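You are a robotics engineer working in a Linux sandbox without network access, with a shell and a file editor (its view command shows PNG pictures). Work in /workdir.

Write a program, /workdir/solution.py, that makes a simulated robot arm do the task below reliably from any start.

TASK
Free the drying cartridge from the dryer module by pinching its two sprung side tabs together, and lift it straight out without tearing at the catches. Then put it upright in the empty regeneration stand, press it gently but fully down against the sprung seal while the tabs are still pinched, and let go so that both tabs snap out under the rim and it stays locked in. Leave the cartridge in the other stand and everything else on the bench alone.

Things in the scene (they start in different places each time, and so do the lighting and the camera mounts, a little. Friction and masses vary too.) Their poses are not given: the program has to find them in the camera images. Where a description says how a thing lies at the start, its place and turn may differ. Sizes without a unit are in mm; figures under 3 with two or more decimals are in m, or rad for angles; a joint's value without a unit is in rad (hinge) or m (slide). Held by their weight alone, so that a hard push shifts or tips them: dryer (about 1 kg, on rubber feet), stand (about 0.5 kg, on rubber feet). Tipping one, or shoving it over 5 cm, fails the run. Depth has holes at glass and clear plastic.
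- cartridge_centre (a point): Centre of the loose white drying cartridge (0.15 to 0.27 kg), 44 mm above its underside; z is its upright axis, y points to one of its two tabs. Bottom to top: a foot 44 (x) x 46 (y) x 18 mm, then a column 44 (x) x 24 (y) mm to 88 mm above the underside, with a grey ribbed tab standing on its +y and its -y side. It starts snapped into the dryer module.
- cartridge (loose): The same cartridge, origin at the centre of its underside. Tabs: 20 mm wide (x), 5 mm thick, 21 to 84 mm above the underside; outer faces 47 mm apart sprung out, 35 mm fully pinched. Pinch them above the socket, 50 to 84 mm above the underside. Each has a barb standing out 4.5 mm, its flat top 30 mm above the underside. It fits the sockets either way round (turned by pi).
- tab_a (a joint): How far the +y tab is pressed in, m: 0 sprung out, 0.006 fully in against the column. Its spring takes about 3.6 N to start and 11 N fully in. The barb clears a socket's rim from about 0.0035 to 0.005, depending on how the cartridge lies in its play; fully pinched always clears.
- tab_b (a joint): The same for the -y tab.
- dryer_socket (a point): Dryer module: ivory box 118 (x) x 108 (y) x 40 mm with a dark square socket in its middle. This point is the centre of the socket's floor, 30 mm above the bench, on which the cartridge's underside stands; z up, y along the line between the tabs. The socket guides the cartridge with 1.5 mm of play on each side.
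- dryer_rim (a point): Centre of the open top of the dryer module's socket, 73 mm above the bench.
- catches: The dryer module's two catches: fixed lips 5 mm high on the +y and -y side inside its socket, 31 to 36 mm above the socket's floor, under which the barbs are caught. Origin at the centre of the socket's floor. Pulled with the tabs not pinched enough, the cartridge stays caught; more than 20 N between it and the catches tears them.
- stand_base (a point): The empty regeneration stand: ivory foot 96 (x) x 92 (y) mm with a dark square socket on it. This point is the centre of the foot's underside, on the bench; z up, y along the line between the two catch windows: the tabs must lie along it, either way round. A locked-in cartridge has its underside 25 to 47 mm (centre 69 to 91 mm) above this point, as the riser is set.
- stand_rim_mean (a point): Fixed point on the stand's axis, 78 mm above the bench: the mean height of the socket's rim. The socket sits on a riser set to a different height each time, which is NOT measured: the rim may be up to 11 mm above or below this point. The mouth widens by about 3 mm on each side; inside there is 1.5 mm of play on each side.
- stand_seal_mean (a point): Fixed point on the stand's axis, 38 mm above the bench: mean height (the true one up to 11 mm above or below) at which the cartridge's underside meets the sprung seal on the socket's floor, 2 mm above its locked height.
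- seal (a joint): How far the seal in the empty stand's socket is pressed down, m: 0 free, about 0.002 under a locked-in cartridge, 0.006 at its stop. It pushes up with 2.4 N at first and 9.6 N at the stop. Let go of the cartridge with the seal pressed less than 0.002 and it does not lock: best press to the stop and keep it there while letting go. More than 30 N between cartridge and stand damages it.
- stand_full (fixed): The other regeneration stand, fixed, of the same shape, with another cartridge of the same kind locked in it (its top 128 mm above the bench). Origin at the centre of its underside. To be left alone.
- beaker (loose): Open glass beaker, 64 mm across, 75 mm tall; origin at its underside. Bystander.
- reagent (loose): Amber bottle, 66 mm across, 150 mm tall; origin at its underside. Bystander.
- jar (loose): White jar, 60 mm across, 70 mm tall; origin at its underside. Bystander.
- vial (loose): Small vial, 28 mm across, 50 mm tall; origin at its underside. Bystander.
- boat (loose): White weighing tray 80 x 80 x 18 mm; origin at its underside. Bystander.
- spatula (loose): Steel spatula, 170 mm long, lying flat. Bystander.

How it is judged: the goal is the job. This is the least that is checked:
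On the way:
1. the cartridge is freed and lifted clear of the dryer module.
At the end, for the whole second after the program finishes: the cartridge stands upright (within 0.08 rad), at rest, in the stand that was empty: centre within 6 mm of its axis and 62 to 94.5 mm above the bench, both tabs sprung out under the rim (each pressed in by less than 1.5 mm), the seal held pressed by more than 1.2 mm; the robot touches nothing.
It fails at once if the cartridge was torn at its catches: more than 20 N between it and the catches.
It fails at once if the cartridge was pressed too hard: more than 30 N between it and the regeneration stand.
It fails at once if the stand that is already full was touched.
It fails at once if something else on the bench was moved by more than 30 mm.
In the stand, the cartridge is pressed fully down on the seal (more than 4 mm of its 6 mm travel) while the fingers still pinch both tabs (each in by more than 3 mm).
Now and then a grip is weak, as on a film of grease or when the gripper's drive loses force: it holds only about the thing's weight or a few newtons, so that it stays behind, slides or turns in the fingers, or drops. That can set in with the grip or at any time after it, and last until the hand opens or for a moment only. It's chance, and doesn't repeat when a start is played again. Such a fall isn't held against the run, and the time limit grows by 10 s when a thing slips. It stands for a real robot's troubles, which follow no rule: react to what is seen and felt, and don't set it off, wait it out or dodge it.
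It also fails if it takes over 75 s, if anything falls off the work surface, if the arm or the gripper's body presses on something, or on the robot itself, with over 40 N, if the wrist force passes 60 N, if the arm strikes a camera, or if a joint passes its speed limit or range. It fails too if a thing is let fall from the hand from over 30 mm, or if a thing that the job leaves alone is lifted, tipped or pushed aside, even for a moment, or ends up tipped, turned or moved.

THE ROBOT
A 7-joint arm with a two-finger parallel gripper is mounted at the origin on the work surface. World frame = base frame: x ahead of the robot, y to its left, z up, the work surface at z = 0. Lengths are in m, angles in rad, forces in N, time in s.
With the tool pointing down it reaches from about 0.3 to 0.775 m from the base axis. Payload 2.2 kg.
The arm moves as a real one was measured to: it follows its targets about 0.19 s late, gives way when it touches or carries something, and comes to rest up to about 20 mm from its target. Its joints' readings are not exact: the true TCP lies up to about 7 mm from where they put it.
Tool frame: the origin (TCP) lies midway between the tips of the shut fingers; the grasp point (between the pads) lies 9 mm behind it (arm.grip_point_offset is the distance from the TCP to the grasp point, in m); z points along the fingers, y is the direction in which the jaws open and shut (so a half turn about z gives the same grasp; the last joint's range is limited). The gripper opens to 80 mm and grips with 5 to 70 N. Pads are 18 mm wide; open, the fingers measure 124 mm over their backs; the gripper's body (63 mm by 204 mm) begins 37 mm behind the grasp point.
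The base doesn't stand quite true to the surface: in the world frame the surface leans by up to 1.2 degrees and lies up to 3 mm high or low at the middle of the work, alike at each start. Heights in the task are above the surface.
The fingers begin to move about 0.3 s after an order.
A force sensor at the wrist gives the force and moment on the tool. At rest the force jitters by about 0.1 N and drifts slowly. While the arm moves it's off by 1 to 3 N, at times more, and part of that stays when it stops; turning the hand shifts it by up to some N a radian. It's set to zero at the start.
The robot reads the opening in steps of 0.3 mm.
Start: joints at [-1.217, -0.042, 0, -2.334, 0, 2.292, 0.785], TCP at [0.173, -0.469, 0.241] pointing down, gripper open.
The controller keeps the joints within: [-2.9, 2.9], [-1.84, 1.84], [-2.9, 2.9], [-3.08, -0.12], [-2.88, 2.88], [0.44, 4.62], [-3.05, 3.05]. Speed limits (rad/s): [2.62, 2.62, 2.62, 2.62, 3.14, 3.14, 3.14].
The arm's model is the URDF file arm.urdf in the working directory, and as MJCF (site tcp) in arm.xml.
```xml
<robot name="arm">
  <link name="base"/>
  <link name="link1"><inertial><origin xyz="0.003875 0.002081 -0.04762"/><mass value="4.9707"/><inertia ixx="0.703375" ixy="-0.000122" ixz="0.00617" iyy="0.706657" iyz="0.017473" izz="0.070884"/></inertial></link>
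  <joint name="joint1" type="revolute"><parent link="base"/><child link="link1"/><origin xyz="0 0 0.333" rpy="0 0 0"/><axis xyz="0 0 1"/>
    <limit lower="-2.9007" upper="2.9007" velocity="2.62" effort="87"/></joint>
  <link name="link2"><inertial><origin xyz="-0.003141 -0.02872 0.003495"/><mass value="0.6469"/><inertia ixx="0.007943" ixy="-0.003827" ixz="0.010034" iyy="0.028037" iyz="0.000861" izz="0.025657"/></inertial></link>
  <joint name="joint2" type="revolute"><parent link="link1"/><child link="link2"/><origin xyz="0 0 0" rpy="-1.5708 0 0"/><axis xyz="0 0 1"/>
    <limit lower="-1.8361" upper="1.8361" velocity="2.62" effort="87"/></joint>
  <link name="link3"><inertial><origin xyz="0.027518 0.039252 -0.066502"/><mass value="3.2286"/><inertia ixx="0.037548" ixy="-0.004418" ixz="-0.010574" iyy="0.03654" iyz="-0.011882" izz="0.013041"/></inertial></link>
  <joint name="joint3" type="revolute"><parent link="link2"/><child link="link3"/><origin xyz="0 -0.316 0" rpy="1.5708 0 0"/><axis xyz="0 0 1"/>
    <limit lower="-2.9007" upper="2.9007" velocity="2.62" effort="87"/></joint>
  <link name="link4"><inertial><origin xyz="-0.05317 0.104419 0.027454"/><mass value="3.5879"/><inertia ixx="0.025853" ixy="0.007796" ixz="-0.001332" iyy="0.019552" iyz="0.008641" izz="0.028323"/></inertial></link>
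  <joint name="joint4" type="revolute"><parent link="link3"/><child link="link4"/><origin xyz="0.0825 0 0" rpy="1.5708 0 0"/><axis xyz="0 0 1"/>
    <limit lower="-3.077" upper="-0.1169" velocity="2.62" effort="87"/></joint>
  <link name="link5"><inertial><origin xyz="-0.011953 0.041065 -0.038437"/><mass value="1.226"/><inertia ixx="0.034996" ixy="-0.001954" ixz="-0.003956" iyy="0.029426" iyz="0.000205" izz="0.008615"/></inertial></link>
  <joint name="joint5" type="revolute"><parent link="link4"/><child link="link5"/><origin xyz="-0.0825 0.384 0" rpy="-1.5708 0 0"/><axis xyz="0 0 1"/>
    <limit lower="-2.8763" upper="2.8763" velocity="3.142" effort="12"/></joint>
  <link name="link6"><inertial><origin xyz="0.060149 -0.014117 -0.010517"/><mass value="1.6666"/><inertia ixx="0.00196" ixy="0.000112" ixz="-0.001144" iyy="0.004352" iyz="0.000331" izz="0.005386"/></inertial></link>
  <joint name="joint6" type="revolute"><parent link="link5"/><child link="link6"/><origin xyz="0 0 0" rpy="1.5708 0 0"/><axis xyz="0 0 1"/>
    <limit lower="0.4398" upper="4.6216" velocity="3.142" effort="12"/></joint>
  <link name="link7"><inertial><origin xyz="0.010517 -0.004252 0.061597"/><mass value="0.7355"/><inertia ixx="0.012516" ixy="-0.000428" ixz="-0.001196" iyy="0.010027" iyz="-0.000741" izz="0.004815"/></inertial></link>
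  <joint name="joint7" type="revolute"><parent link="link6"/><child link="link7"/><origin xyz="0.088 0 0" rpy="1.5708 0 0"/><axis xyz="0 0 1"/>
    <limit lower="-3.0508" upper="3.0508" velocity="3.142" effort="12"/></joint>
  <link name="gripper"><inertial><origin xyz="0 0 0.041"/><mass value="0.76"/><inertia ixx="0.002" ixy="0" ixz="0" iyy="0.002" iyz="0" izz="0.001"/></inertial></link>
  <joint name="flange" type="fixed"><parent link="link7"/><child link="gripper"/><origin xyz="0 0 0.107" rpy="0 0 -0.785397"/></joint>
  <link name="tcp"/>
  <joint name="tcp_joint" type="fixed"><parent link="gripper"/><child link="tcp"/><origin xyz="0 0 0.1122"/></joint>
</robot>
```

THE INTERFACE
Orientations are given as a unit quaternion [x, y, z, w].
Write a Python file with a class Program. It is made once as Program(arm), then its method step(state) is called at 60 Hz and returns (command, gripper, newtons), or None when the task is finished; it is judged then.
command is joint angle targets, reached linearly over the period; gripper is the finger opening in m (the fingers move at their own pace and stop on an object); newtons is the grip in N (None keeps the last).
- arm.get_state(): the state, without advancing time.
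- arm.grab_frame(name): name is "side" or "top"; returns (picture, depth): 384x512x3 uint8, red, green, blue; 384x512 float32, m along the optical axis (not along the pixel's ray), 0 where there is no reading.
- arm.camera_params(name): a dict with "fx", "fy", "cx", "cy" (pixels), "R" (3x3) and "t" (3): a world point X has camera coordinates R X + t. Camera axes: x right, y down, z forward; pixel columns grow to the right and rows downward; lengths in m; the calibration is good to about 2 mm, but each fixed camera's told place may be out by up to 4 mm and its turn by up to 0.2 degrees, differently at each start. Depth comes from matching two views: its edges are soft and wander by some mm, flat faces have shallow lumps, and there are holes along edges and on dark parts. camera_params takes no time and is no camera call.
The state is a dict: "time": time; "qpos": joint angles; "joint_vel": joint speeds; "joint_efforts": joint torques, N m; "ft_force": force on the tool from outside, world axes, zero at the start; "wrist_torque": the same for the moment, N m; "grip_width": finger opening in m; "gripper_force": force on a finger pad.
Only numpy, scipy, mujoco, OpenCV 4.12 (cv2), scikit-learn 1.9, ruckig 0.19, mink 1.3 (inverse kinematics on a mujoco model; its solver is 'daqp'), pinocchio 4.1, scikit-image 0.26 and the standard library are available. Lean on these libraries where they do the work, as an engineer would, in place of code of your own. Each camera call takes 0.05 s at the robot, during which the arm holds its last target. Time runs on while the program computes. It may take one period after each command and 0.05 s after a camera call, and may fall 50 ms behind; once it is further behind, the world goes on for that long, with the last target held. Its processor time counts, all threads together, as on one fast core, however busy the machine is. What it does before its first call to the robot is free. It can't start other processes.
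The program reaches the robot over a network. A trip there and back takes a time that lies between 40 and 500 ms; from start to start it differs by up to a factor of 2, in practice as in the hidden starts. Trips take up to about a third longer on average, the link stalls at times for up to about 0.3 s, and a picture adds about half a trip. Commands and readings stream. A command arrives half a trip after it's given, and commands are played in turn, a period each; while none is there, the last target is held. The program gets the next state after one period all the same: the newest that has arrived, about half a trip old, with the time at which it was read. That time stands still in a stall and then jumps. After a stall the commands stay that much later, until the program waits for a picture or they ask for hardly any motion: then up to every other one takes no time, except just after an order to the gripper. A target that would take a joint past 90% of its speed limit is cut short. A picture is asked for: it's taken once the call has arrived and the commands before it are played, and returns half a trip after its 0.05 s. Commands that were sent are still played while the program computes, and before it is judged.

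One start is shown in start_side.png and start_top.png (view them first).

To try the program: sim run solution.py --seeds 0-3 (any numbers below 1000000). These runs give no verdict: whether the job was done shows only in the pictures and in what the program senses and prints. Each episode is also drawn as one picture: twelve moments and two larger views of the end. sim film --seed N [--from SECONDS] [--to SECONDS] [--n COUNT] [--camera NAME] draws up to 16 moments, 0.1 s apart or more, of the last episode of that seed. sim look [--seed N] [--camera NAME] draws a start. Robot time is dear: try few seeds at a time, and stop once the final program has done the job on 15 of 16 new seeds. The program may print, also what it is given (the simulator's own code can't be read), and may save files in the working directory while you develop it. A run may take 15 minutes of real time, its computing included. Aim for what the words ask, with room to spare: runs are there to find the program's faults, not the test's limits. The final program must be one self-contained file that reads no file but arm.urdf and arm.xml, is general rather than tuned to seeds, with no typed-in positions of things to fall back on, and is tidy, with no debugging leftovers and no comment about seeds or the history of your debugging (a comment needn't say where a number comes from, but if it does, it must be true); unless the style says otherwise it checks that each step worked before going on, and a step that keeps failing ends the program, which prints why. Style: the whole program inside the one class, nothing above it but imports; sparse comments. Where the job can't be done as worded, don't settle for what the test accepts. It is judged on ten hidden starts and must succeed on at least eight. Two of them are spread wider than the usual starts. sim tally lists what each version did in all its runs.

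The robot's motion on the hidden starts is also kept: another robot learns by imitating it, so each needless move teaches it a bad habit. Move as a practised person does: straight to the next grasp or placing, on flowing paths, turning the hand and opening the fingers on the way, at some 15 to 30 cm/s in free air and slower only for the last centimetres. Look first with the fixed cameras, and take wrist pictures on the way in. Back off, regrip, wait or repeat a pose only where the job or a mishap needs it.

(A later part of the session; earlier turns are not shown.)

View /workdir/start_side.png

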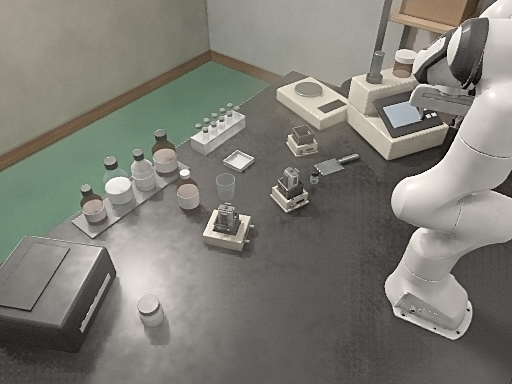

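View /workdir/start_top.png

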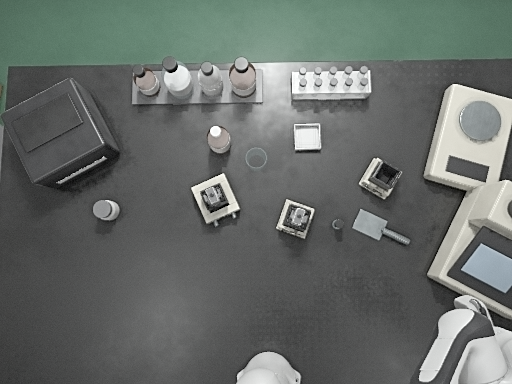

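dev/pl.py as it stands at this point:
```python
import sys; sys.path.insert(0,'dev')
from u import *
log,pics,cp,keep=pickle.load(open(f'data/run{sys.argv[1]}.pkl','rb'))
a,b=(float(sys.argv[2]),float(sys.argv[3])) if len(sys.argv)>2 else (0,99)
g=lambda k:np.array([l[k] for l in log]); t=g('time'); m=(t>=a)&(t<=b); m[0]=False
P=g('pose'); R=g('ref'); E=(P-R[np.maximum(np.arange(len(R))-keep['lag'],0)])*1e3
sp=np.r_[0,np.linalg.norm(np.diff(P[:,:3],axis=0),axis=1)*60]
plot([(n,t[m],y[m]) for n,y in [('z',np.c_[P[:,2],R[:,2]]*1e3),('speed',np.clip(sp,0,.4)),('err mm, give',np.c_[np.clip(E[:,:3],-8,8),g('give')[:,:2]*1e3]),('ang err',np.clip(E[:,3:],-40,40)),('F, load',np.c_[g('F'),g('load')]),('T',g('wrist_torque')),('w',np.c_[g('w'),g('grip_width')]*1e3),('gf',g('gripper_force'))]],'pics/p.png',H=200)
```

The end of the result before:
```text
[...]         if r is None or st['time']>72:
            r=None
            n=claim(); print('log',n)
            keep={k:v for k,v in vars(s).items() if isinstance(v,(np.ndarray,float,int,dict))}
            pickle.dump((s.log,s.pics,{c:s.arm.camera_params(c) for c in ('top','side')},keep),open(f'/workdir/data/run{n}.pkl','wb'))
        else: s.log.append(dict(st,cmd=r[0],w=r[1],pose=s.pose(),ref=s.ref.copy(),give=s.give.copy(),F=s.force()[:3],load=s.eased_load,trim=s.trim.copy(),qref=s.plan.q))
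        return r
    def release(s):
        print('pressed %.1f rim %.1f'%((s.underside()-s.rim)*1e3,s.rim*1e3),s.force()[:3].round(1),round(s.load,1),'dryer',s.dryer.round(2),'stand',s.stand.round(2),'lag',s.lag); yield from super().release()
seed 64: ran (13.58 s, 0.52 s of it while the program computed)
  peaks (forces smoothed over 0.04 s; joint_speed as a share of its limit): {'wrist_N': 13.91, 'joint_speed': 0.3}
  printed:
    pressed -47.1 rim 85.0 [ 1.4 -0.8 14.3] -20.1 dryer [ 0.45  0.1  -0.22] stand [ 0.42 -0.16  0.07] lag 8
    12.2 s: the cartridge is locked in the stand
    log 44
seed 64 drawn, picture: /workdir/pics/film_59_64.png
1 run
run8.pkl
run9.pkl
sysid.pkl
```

```bash
cd /workdir && python3 dev/pl.py 44
```

View /workdir/pics/p.png

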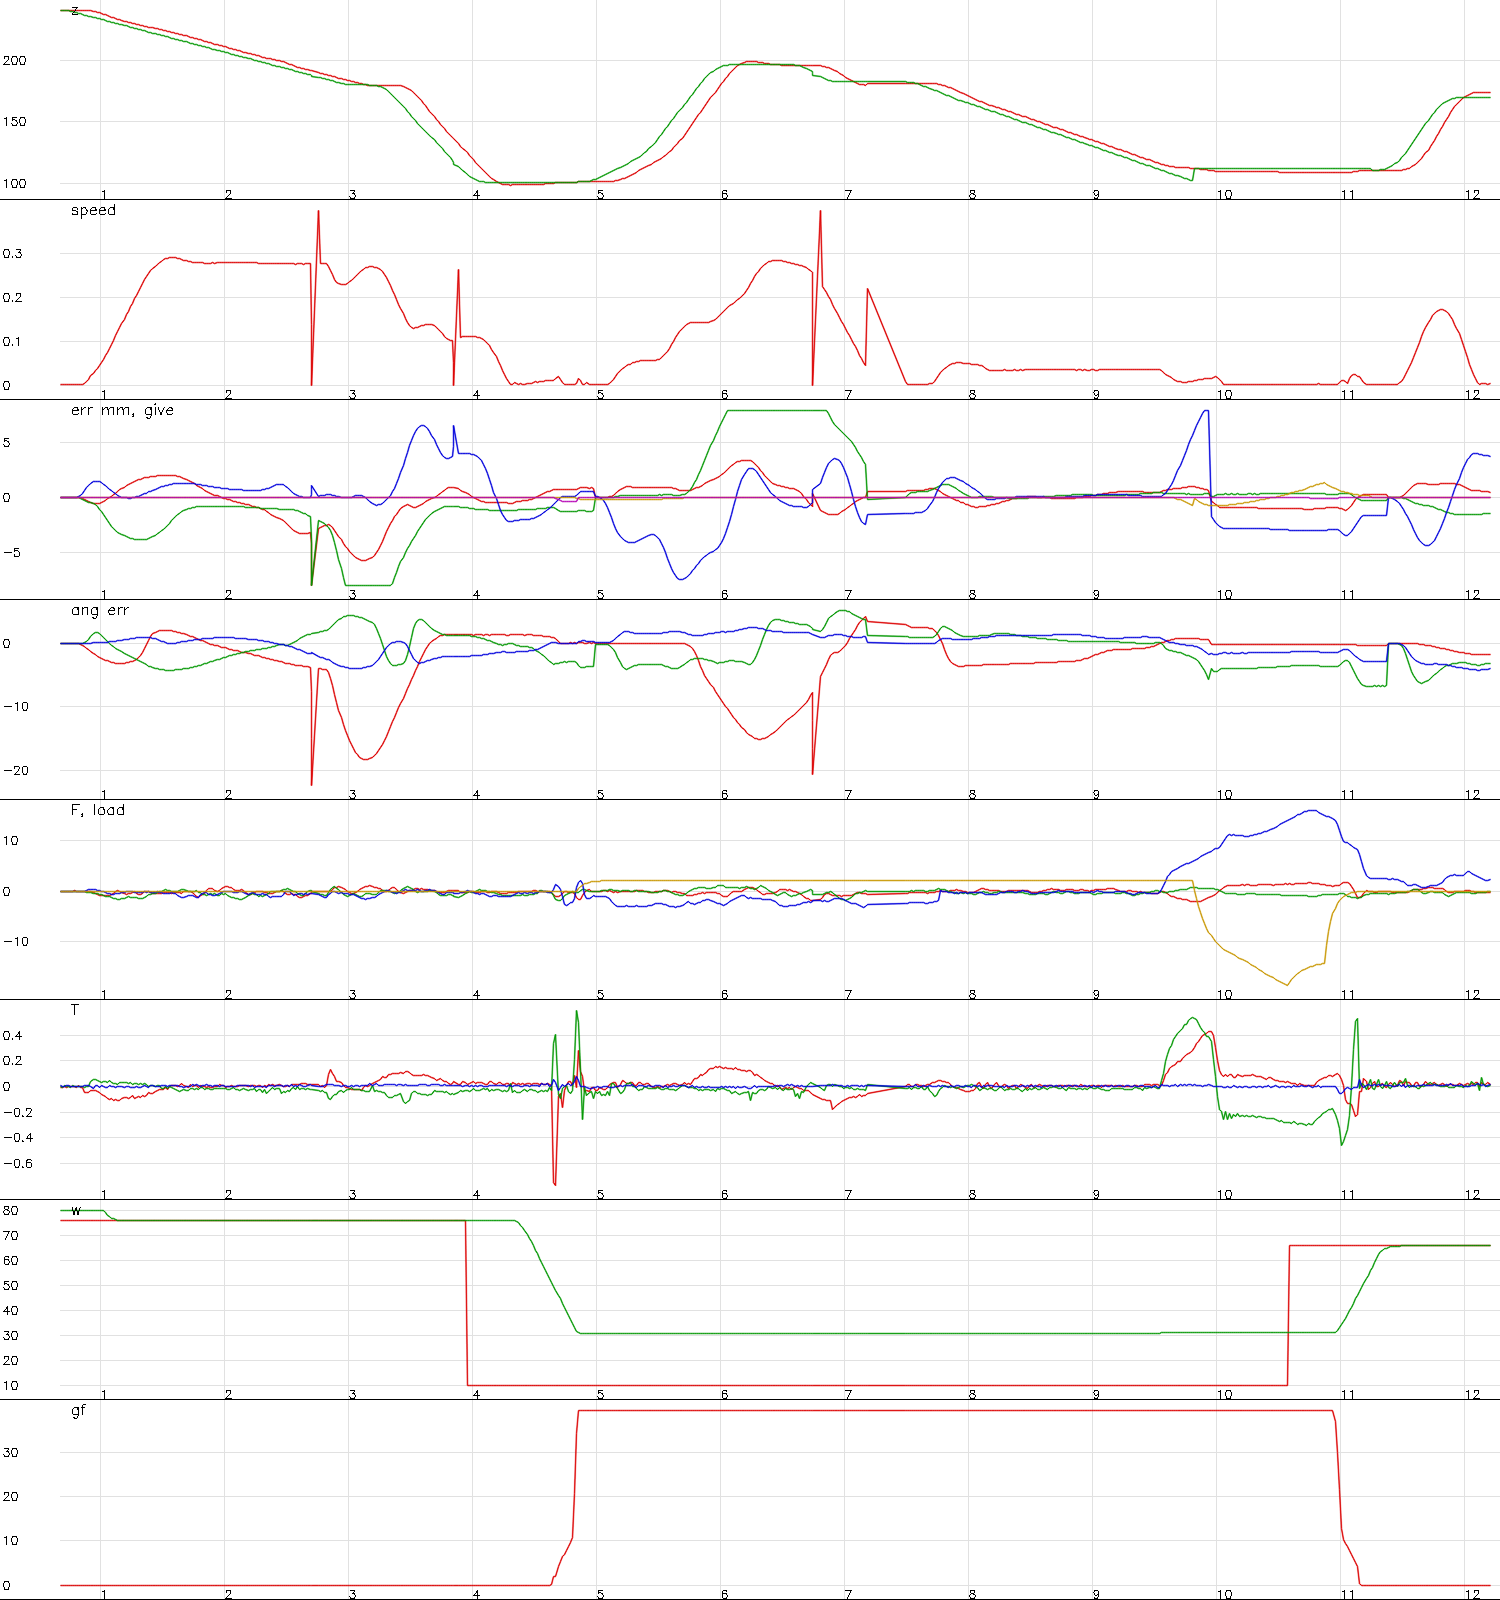

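```bash
cd /workdir && sim run solution.py --seeds 100-103
```

```text
seed 100: ran (14.76 s, 0.45 s of it while the program computed)
  peaks (forces smoothed over 0.04 s; joint_speed as a share of its limit): {'wrist_N': 13.23, 'joint_speed': 0.27}
  printed:
    13.4 s: the cartridge is locked in the stand
seed 101: ran (14.26 s, 0.45 s of it while the program computed)
  peaks (forces smoothed over 0.04 s; joint_speed as a share of its limit): {'wrist_N': 12.75, 'joint_speed': 0.29}
  printed:
    12.9 s: the cartridge is locked in the stand
seed 102: ran (15.57 s, 0.52 s of it while the program computed)
  peaks (forces smoothed over 0.04 s; joint_speed as a share of its limit): {'wrist_N': 15.87, 'joint_speed': 0.31}
  printed:
    14.2 s: the cartridge is locked in the stand
seed 103: ran (14.87 s, 0.74 s of it while the program computed)
  peaks (forces smoothed over 0.04 s; joint_speed as a share of its limit): {'wrist_N': 13.17, 'joint_speed': 0.35}
  printed:
    13.5 s: the cartridge is locked in the stand
seed 100 drawn, picture: /workdir/pics/film_63_100.png
seed 101 drawn, picture: /workdir/pics/film_63_101.png
seed 102 drawn, picture: /workdir/pics/film_63_102.png
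seed 103 drawn, picture: /workdir/pics/film_63_103.png
4 run
```

View /workdir/pics/film_63_100.png

View /workdir/pics/film_63_102.png

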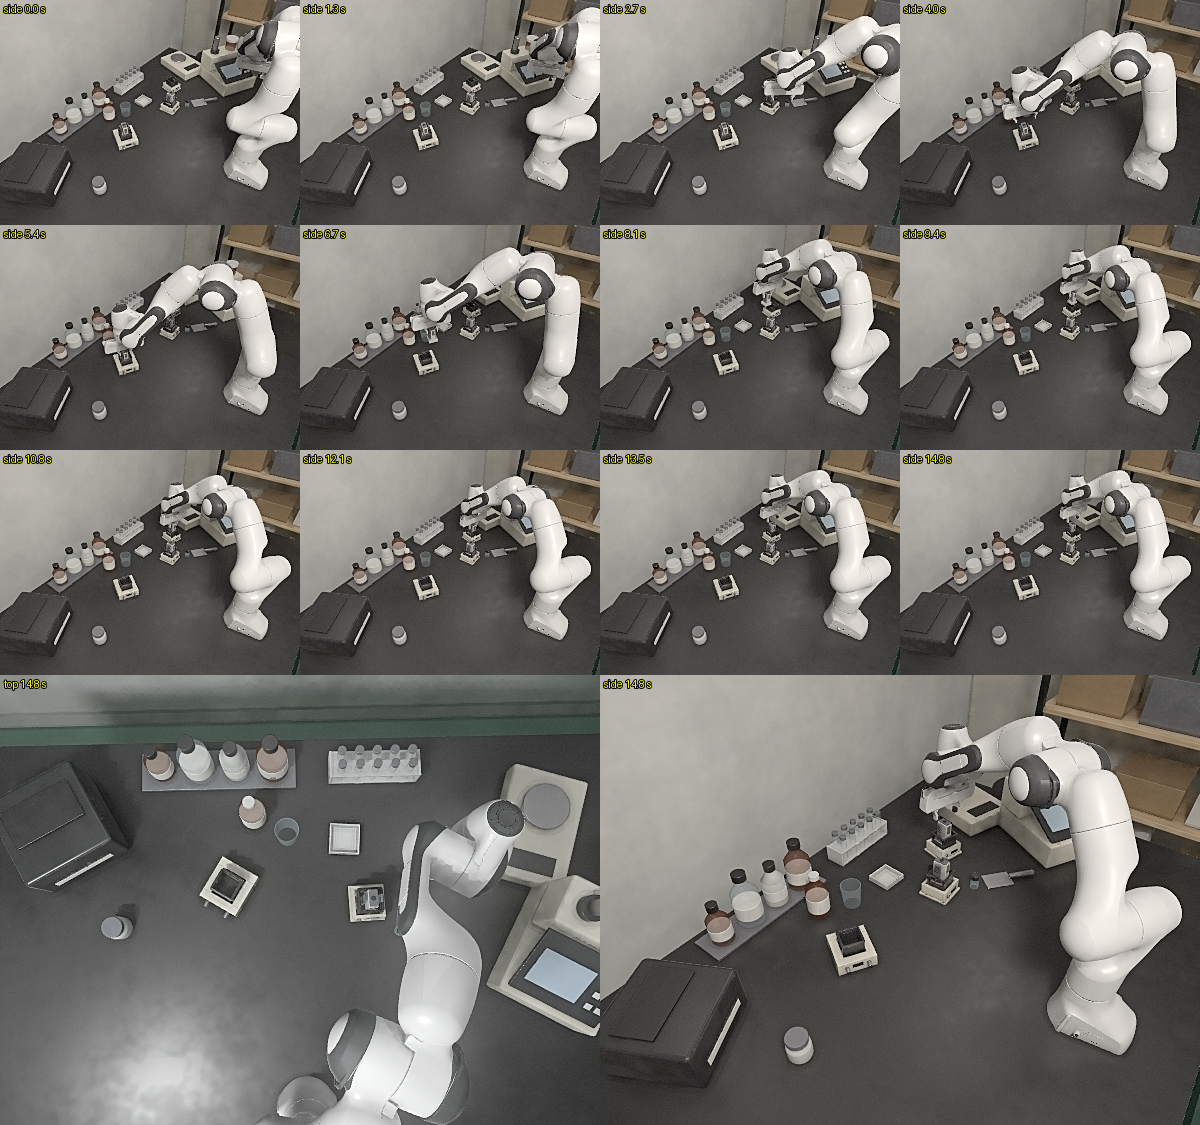

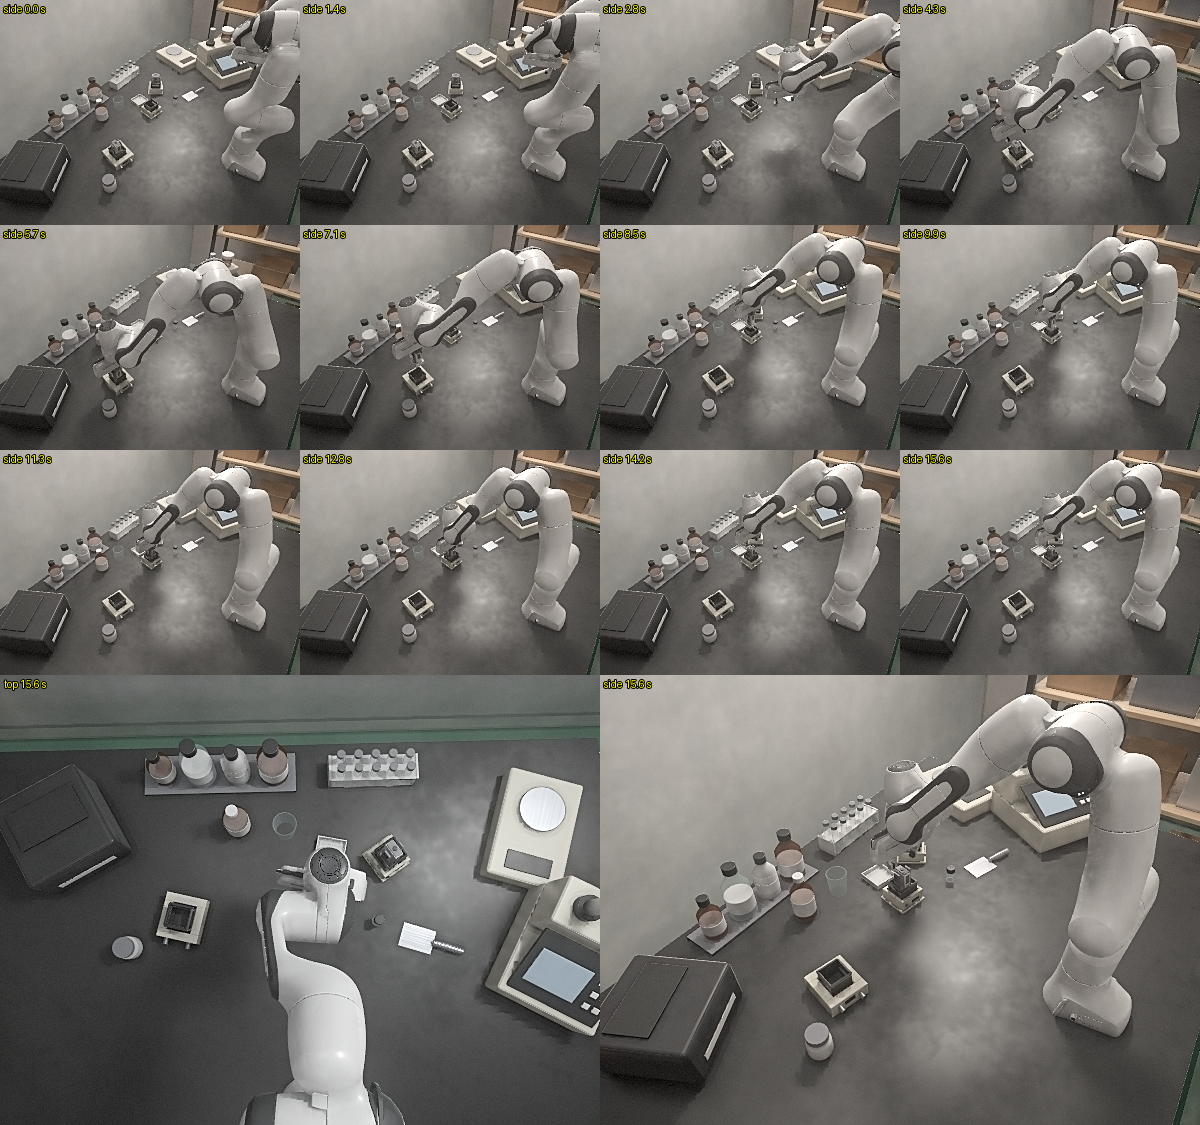

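```bash
cd /workdir && sim run solution.py --seeds 104-109
```

```text
seed 104: ran (14.75 s, 0.6 s of it while the program computed)
  peaks (forces smoothed over 0.04 s; joint_speed as a share of its limit): {'wrist_N': 15.07, 'joint_speed': 0.29}
  printed:
    13.4 s: the cartridge is locked in the stand
seed 105: ran (14.44 s, 0.53 s of it while the program computed)
  peaks (forces smoothed over 0.04 s; joint_speed as a share of its limit): {'wrist_N': 14.19, 'joint_speed': 0.3}
  printed:
    13.0 s: the cartridge is locked in the stand
seed 106: ran (16.06 s, 0.59 s of it while the program computed)
  peaks (forces smoothed over 0.04 s; joint_speed as a share of its limit): {'wrist_N': 14.24, 'joint_speed': 0.28}
  printed:
    14.7 s: the cartridge is locked in the stand
seed 107: ran (15.42 s, 0.51 s of it while the program computed)
  peaks (forces smoothed over 0.04 s; joint_speed as a share of its limit): {'wrist_N': 13.76, 'joint_speed': 0.29}
  printed:
    14.1 s: the cartridge is locked in the stand
seed 108: ran (14.28 s, 0.58 s of it while the program computed)
  peaks (forces smoothed over 0.04 s; joint_speed as a share of its limit): {'wrist_N': 14.65, 'joint_speed': 0.27}
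  printed:
    12.9 s: the cartridge is locked in the stand
seed 109: ran (15.85 s, 0.57 s of it while the program computed)
  peaks (forces smoothed over 0.04 s; joint_speed as a share of its limit): {'wrist_N': 15.6, 'joint_speed': 0.32}
  printed:
    14.5 s: the cartridge is locked in the stand
seed 104 drawn, picture: /workdir/pics/film_69_104.png
seed 105 drawn, picture: /workdir/pics/film_69_105.png
seed 106 drawn, picture: /workdir/pics/film_69_106.png
seed 107 drawn, picture: /workdir/pics/film_69_107.png
seed 108 drawn, picture: /workdir/pics/film_69_108.png
seed 109 drawn, picture: /workdir/pics/film_69_109.png
6 run
```

```bash
cd /workdir && sim run solution.py --seeds 110-115
```

```text
seed 110: ran (22.22 s, 0.78 s of it while the program computed)
  peaks (forces smoothed over 0.04 s; joint_speed as a share of its limit): {'wrist_N': 14.02, 'joint_speed': 0.3}
  printed:
    9.6 s: the cartridge stopped short of the seal
    11.7 s: the cartridge stopped short of the seal
    13.7 s: the cartridge stopped short of the seal
    15.5 s: the cartridge stopped short of the seal
    20.8 s: the cartridge is locked in the stand
seed 111: ran (14.64 s, 0.57 s of it while the program computed)
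  peaks (forces smoothed over 0.04 s; joint_speed as a share of its limit): {'wrist_N': 12.68, 'joint_speed': 0.29}
  printed:
    13.3 s: the cartridge is locked in the stand
seed 112: ran (14.1 s, 0.59 s of it while the program computed)
  peaks (forces smoothed over 0.04 s; joint_speed as a share of its limit): {'wrist_N': 15.11, 'joint_speed': 0.54}
  printed:
    12.7 s: the cartridge is locked in the stand
seed 113: ran (13.82 s, 0.5 s of it while the program computed)
  peaks (forces smoothed over 0.04 s; joint_speed as a share of its limit): {'wrist_N': 12.65, 'joint_speed': 0.27}
  printed:
    12.4 s: the cartridge is locked in the stand
seed 114: ran (13.51 s, 0.56 s of it while the program computed)
  peaks (forces smoothed over 0.04 s; joint_speed as a share of its limit): {'wrist_N': 13.52, 'joint_speed': 0.27}
  printed:
    12.1 s: the cartridge is locked in the stand
seed 115: ran (14.59 s, 0.54 s of it while the program computed)
  peaks (forces smoothed over 0.04 s; joint_speed as a share of its limit): {'wrist_N': 13.78, 'joint_speed': 0.29}
  printed:
    13.2 s: the cartridge is locked in the stand
seed 110 drawn, picture: /workdir/pics/film_75_110.png
seed 111 drawn, picture: /workdir/pics/film_75_111.png
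seed 112 drawn, picture: /workdir/pics/film_75_112.png
seed 113 drawn, picture: /workdir/pics/film_75_113.png
seed 114 drawn, picture: /workdir/pics/film_75_114.png
seed 115 drawn, picture: /workdir/pics/film_75_115.png
6 run
```

```bash
cd /workdir && sim film --seed 110 --from 7 --to 21 --n 16 --camera side; python3 - <<'E'
import cv2,glob,numpy as np
t=[]
for s in range(100,116):
    f=sorted(glob.glob(f'pics/film_[67]?_{s}.png'))[0]
    im=cv2.imread(f)[760:1020,780:1040]
    im=cv2.resize(im,None,fx=1.6,fy=1.6,interpolation=cv2.INTER_CUBIC)
    cv2.putText(im,str(s),(5,20),0,0.7,(0,255,255),2); t.append(im)
cv2.imwrite('pics/ends.png',np.vstack([np.hstack(t[i:i+4]) for i in range(0,16,4)]))
E
```

View /workdir/pics/ends.png

View /workdir/pics/film_75_110.png

```text
picture: /workdir/pics/part_3_110.png
```

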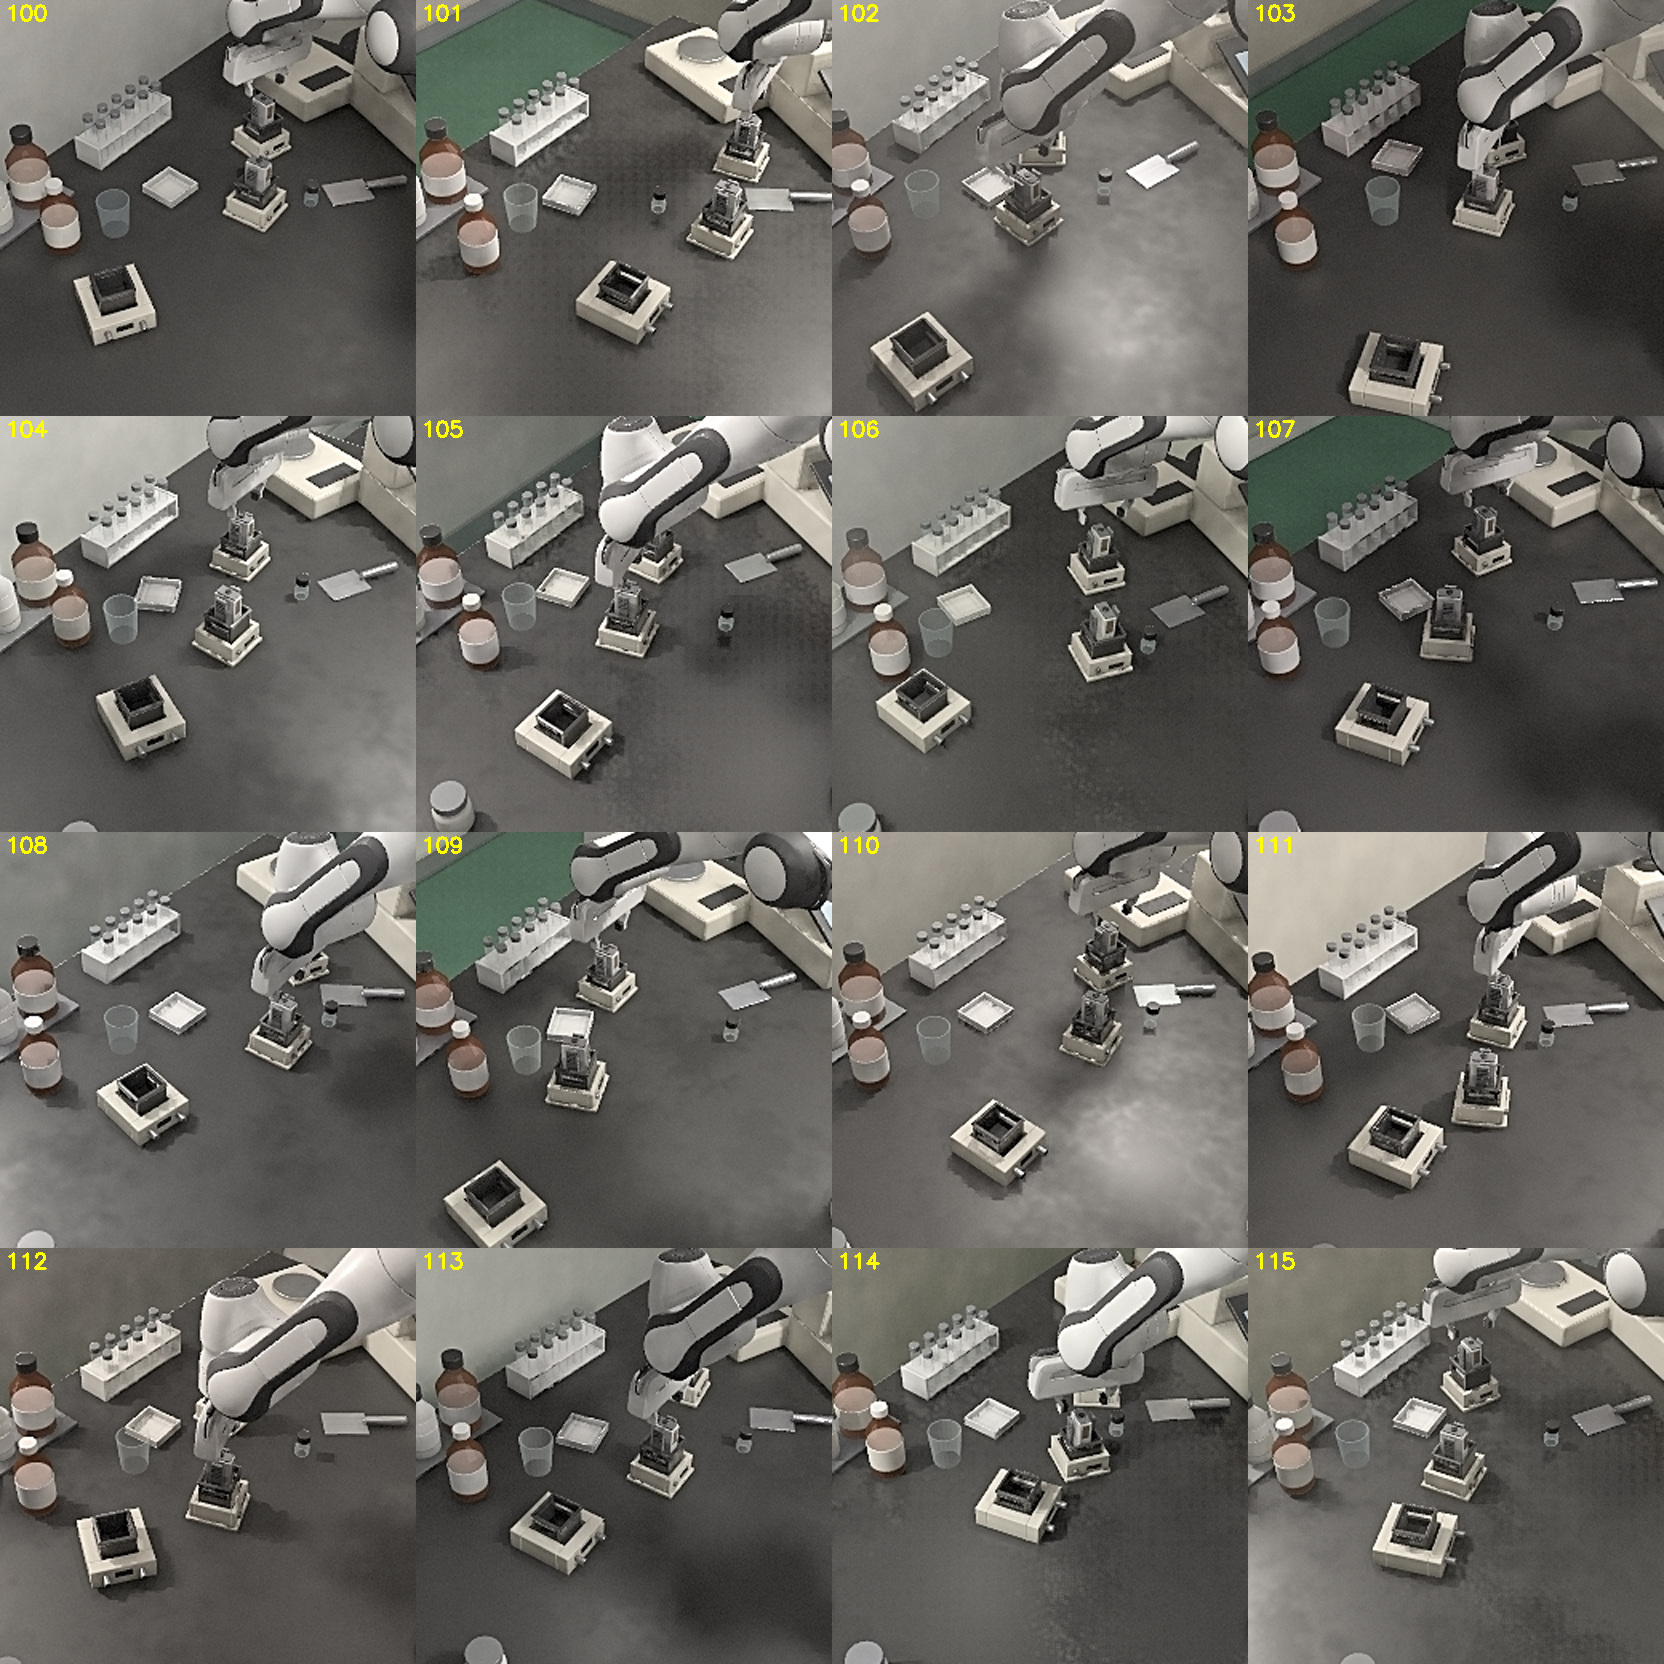

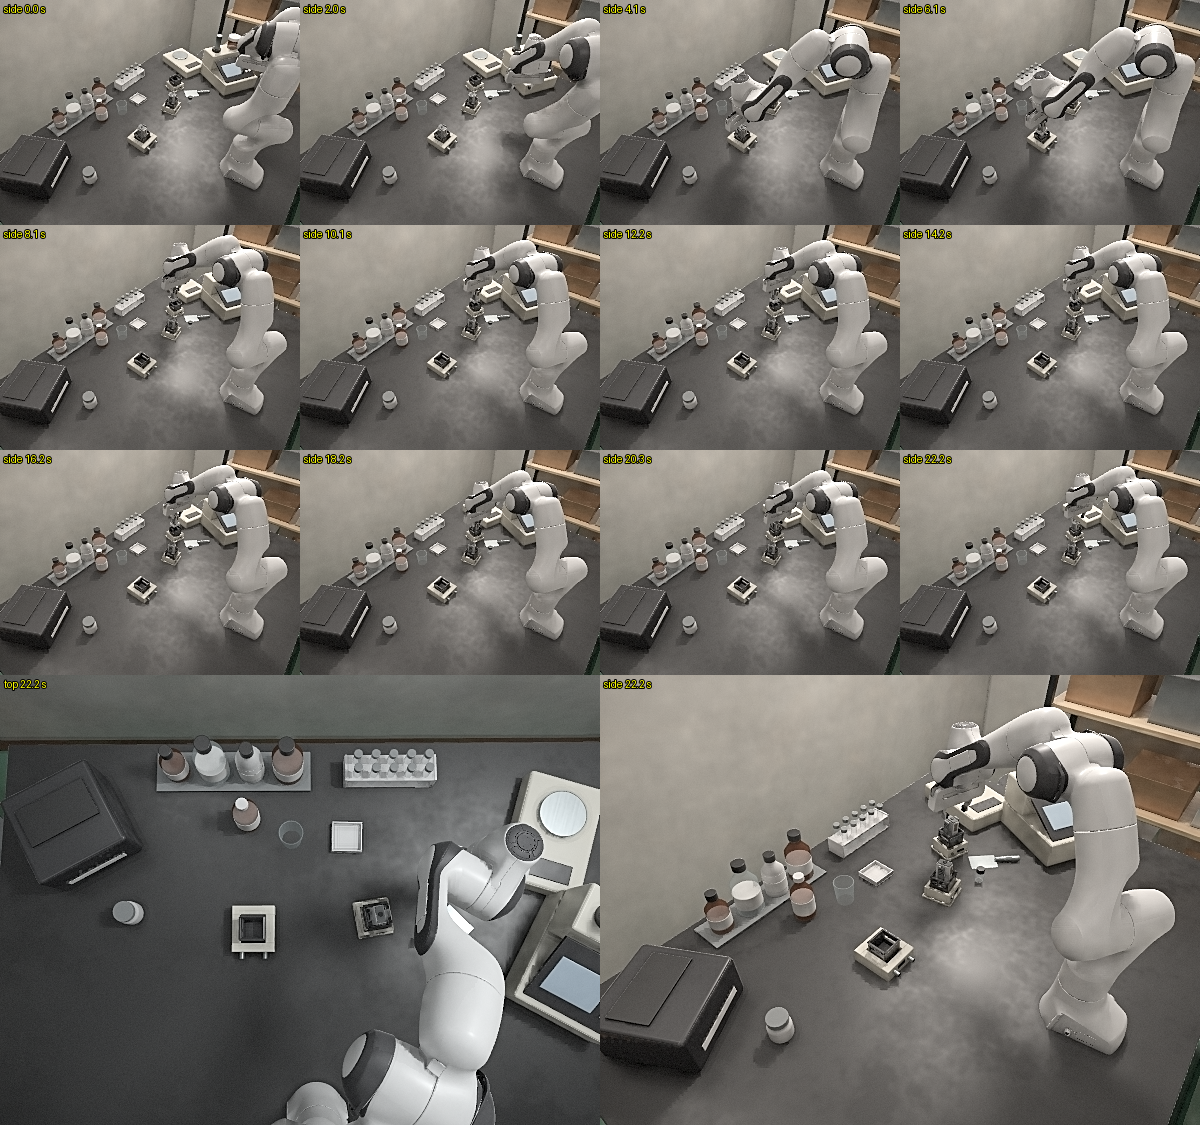

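```bash
cd /workdir && sim tally; grep -n "print(\|open(\|seed\|import" solution.py; awk 'length>120' solution.py | wc -l
```

```text
versions 1-2: 13 runs
version 3, dev/rec.py: 1 runs, on seeds 0; peak wrist force 4 N, highest fall 0 mm, largest shift of a thing to be left alone 0 mm
version 4, dev/rec.py: 4 runs, on seeds 0-3; peak wrist force 16 N, highest fall 2 mm, largest shift of a thing to be left alone 0 mm
version 5, dev/rec.py: 4 runs, on seeds 4-7; peak wrist force 16 N, highest fall 0 mm, largest shift of a thing to be left alone 0 mm
version 6, dev/drop.py: 12 runs, on seeds 8-11,40-42; peak wrist force 23 N, highest fall 141 mm, largest shift of a thing to be left alone 16 mm
version 7, dev/rec.py: 15 runs, on seeds 20-31; peak wrist force 58 N, highest fall 3 mm, largest shift of a thing to be left alone 0 mm
version 8, dev/f_pinch.py: 1 runs, on seeds 50; peak wrist force 14 N, highest fall 0 mm, largest shift of a thing to be left alone 0 mm
version 9, dev/f_extract.py: 1 runs, on seeds 51; peak wrist force 15 N, highest fall 0 mm, largest shift of a thing to be left alone 0 mm
version 10, dev/f_carry.py: 1 runs, on seeds 52; peak wrist force 16 N, highest fall 0 mm, largest shift of a thing to be left alone 0 mm
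version 11, dev/f_press.py: 1 runs, on seeds 53; peak wrist force 15 N, highest fall 0 mm, largest shift of a thing to be left alone 0 mm
version 12, dev/f_slid.py: 1 runs, on seeds 54; peak wrist force 13 N, highest fall 0 mm, largest shift of a thing to be left alone 0 mm
version 13, dev/rec.py: 5 runs, on seeds 60-64; peak wrist force 16 N, highest fall 0 mm, largest shift of a thing to be left alone 0 mm
version 14, solution.py as it stands: 16 runs, on seeds 100-115; peak wrist force 16 N, highest fall 0 mm, largest shift of a thing to be left alone 0 mm
1:from collections import deque, namedtuple
2:from itertools import product
4:import cv2
5:import mink
6:import mujoco
7:import numpy as np
8:from ruckig import InputParameter, OutputParameter, Ruckig, Synchronization
9:from scipy import ndimage
10:from scipy.optimize import least_squares
11:from scipy.spatial.transform import Rotation
100:            print("Stopped:", why)
138:        print(f"{self.state['time']:.1f} s: {text}")
191:    def open(self):
205:            yield from self.open()
345:        yield from self.open()
0
```

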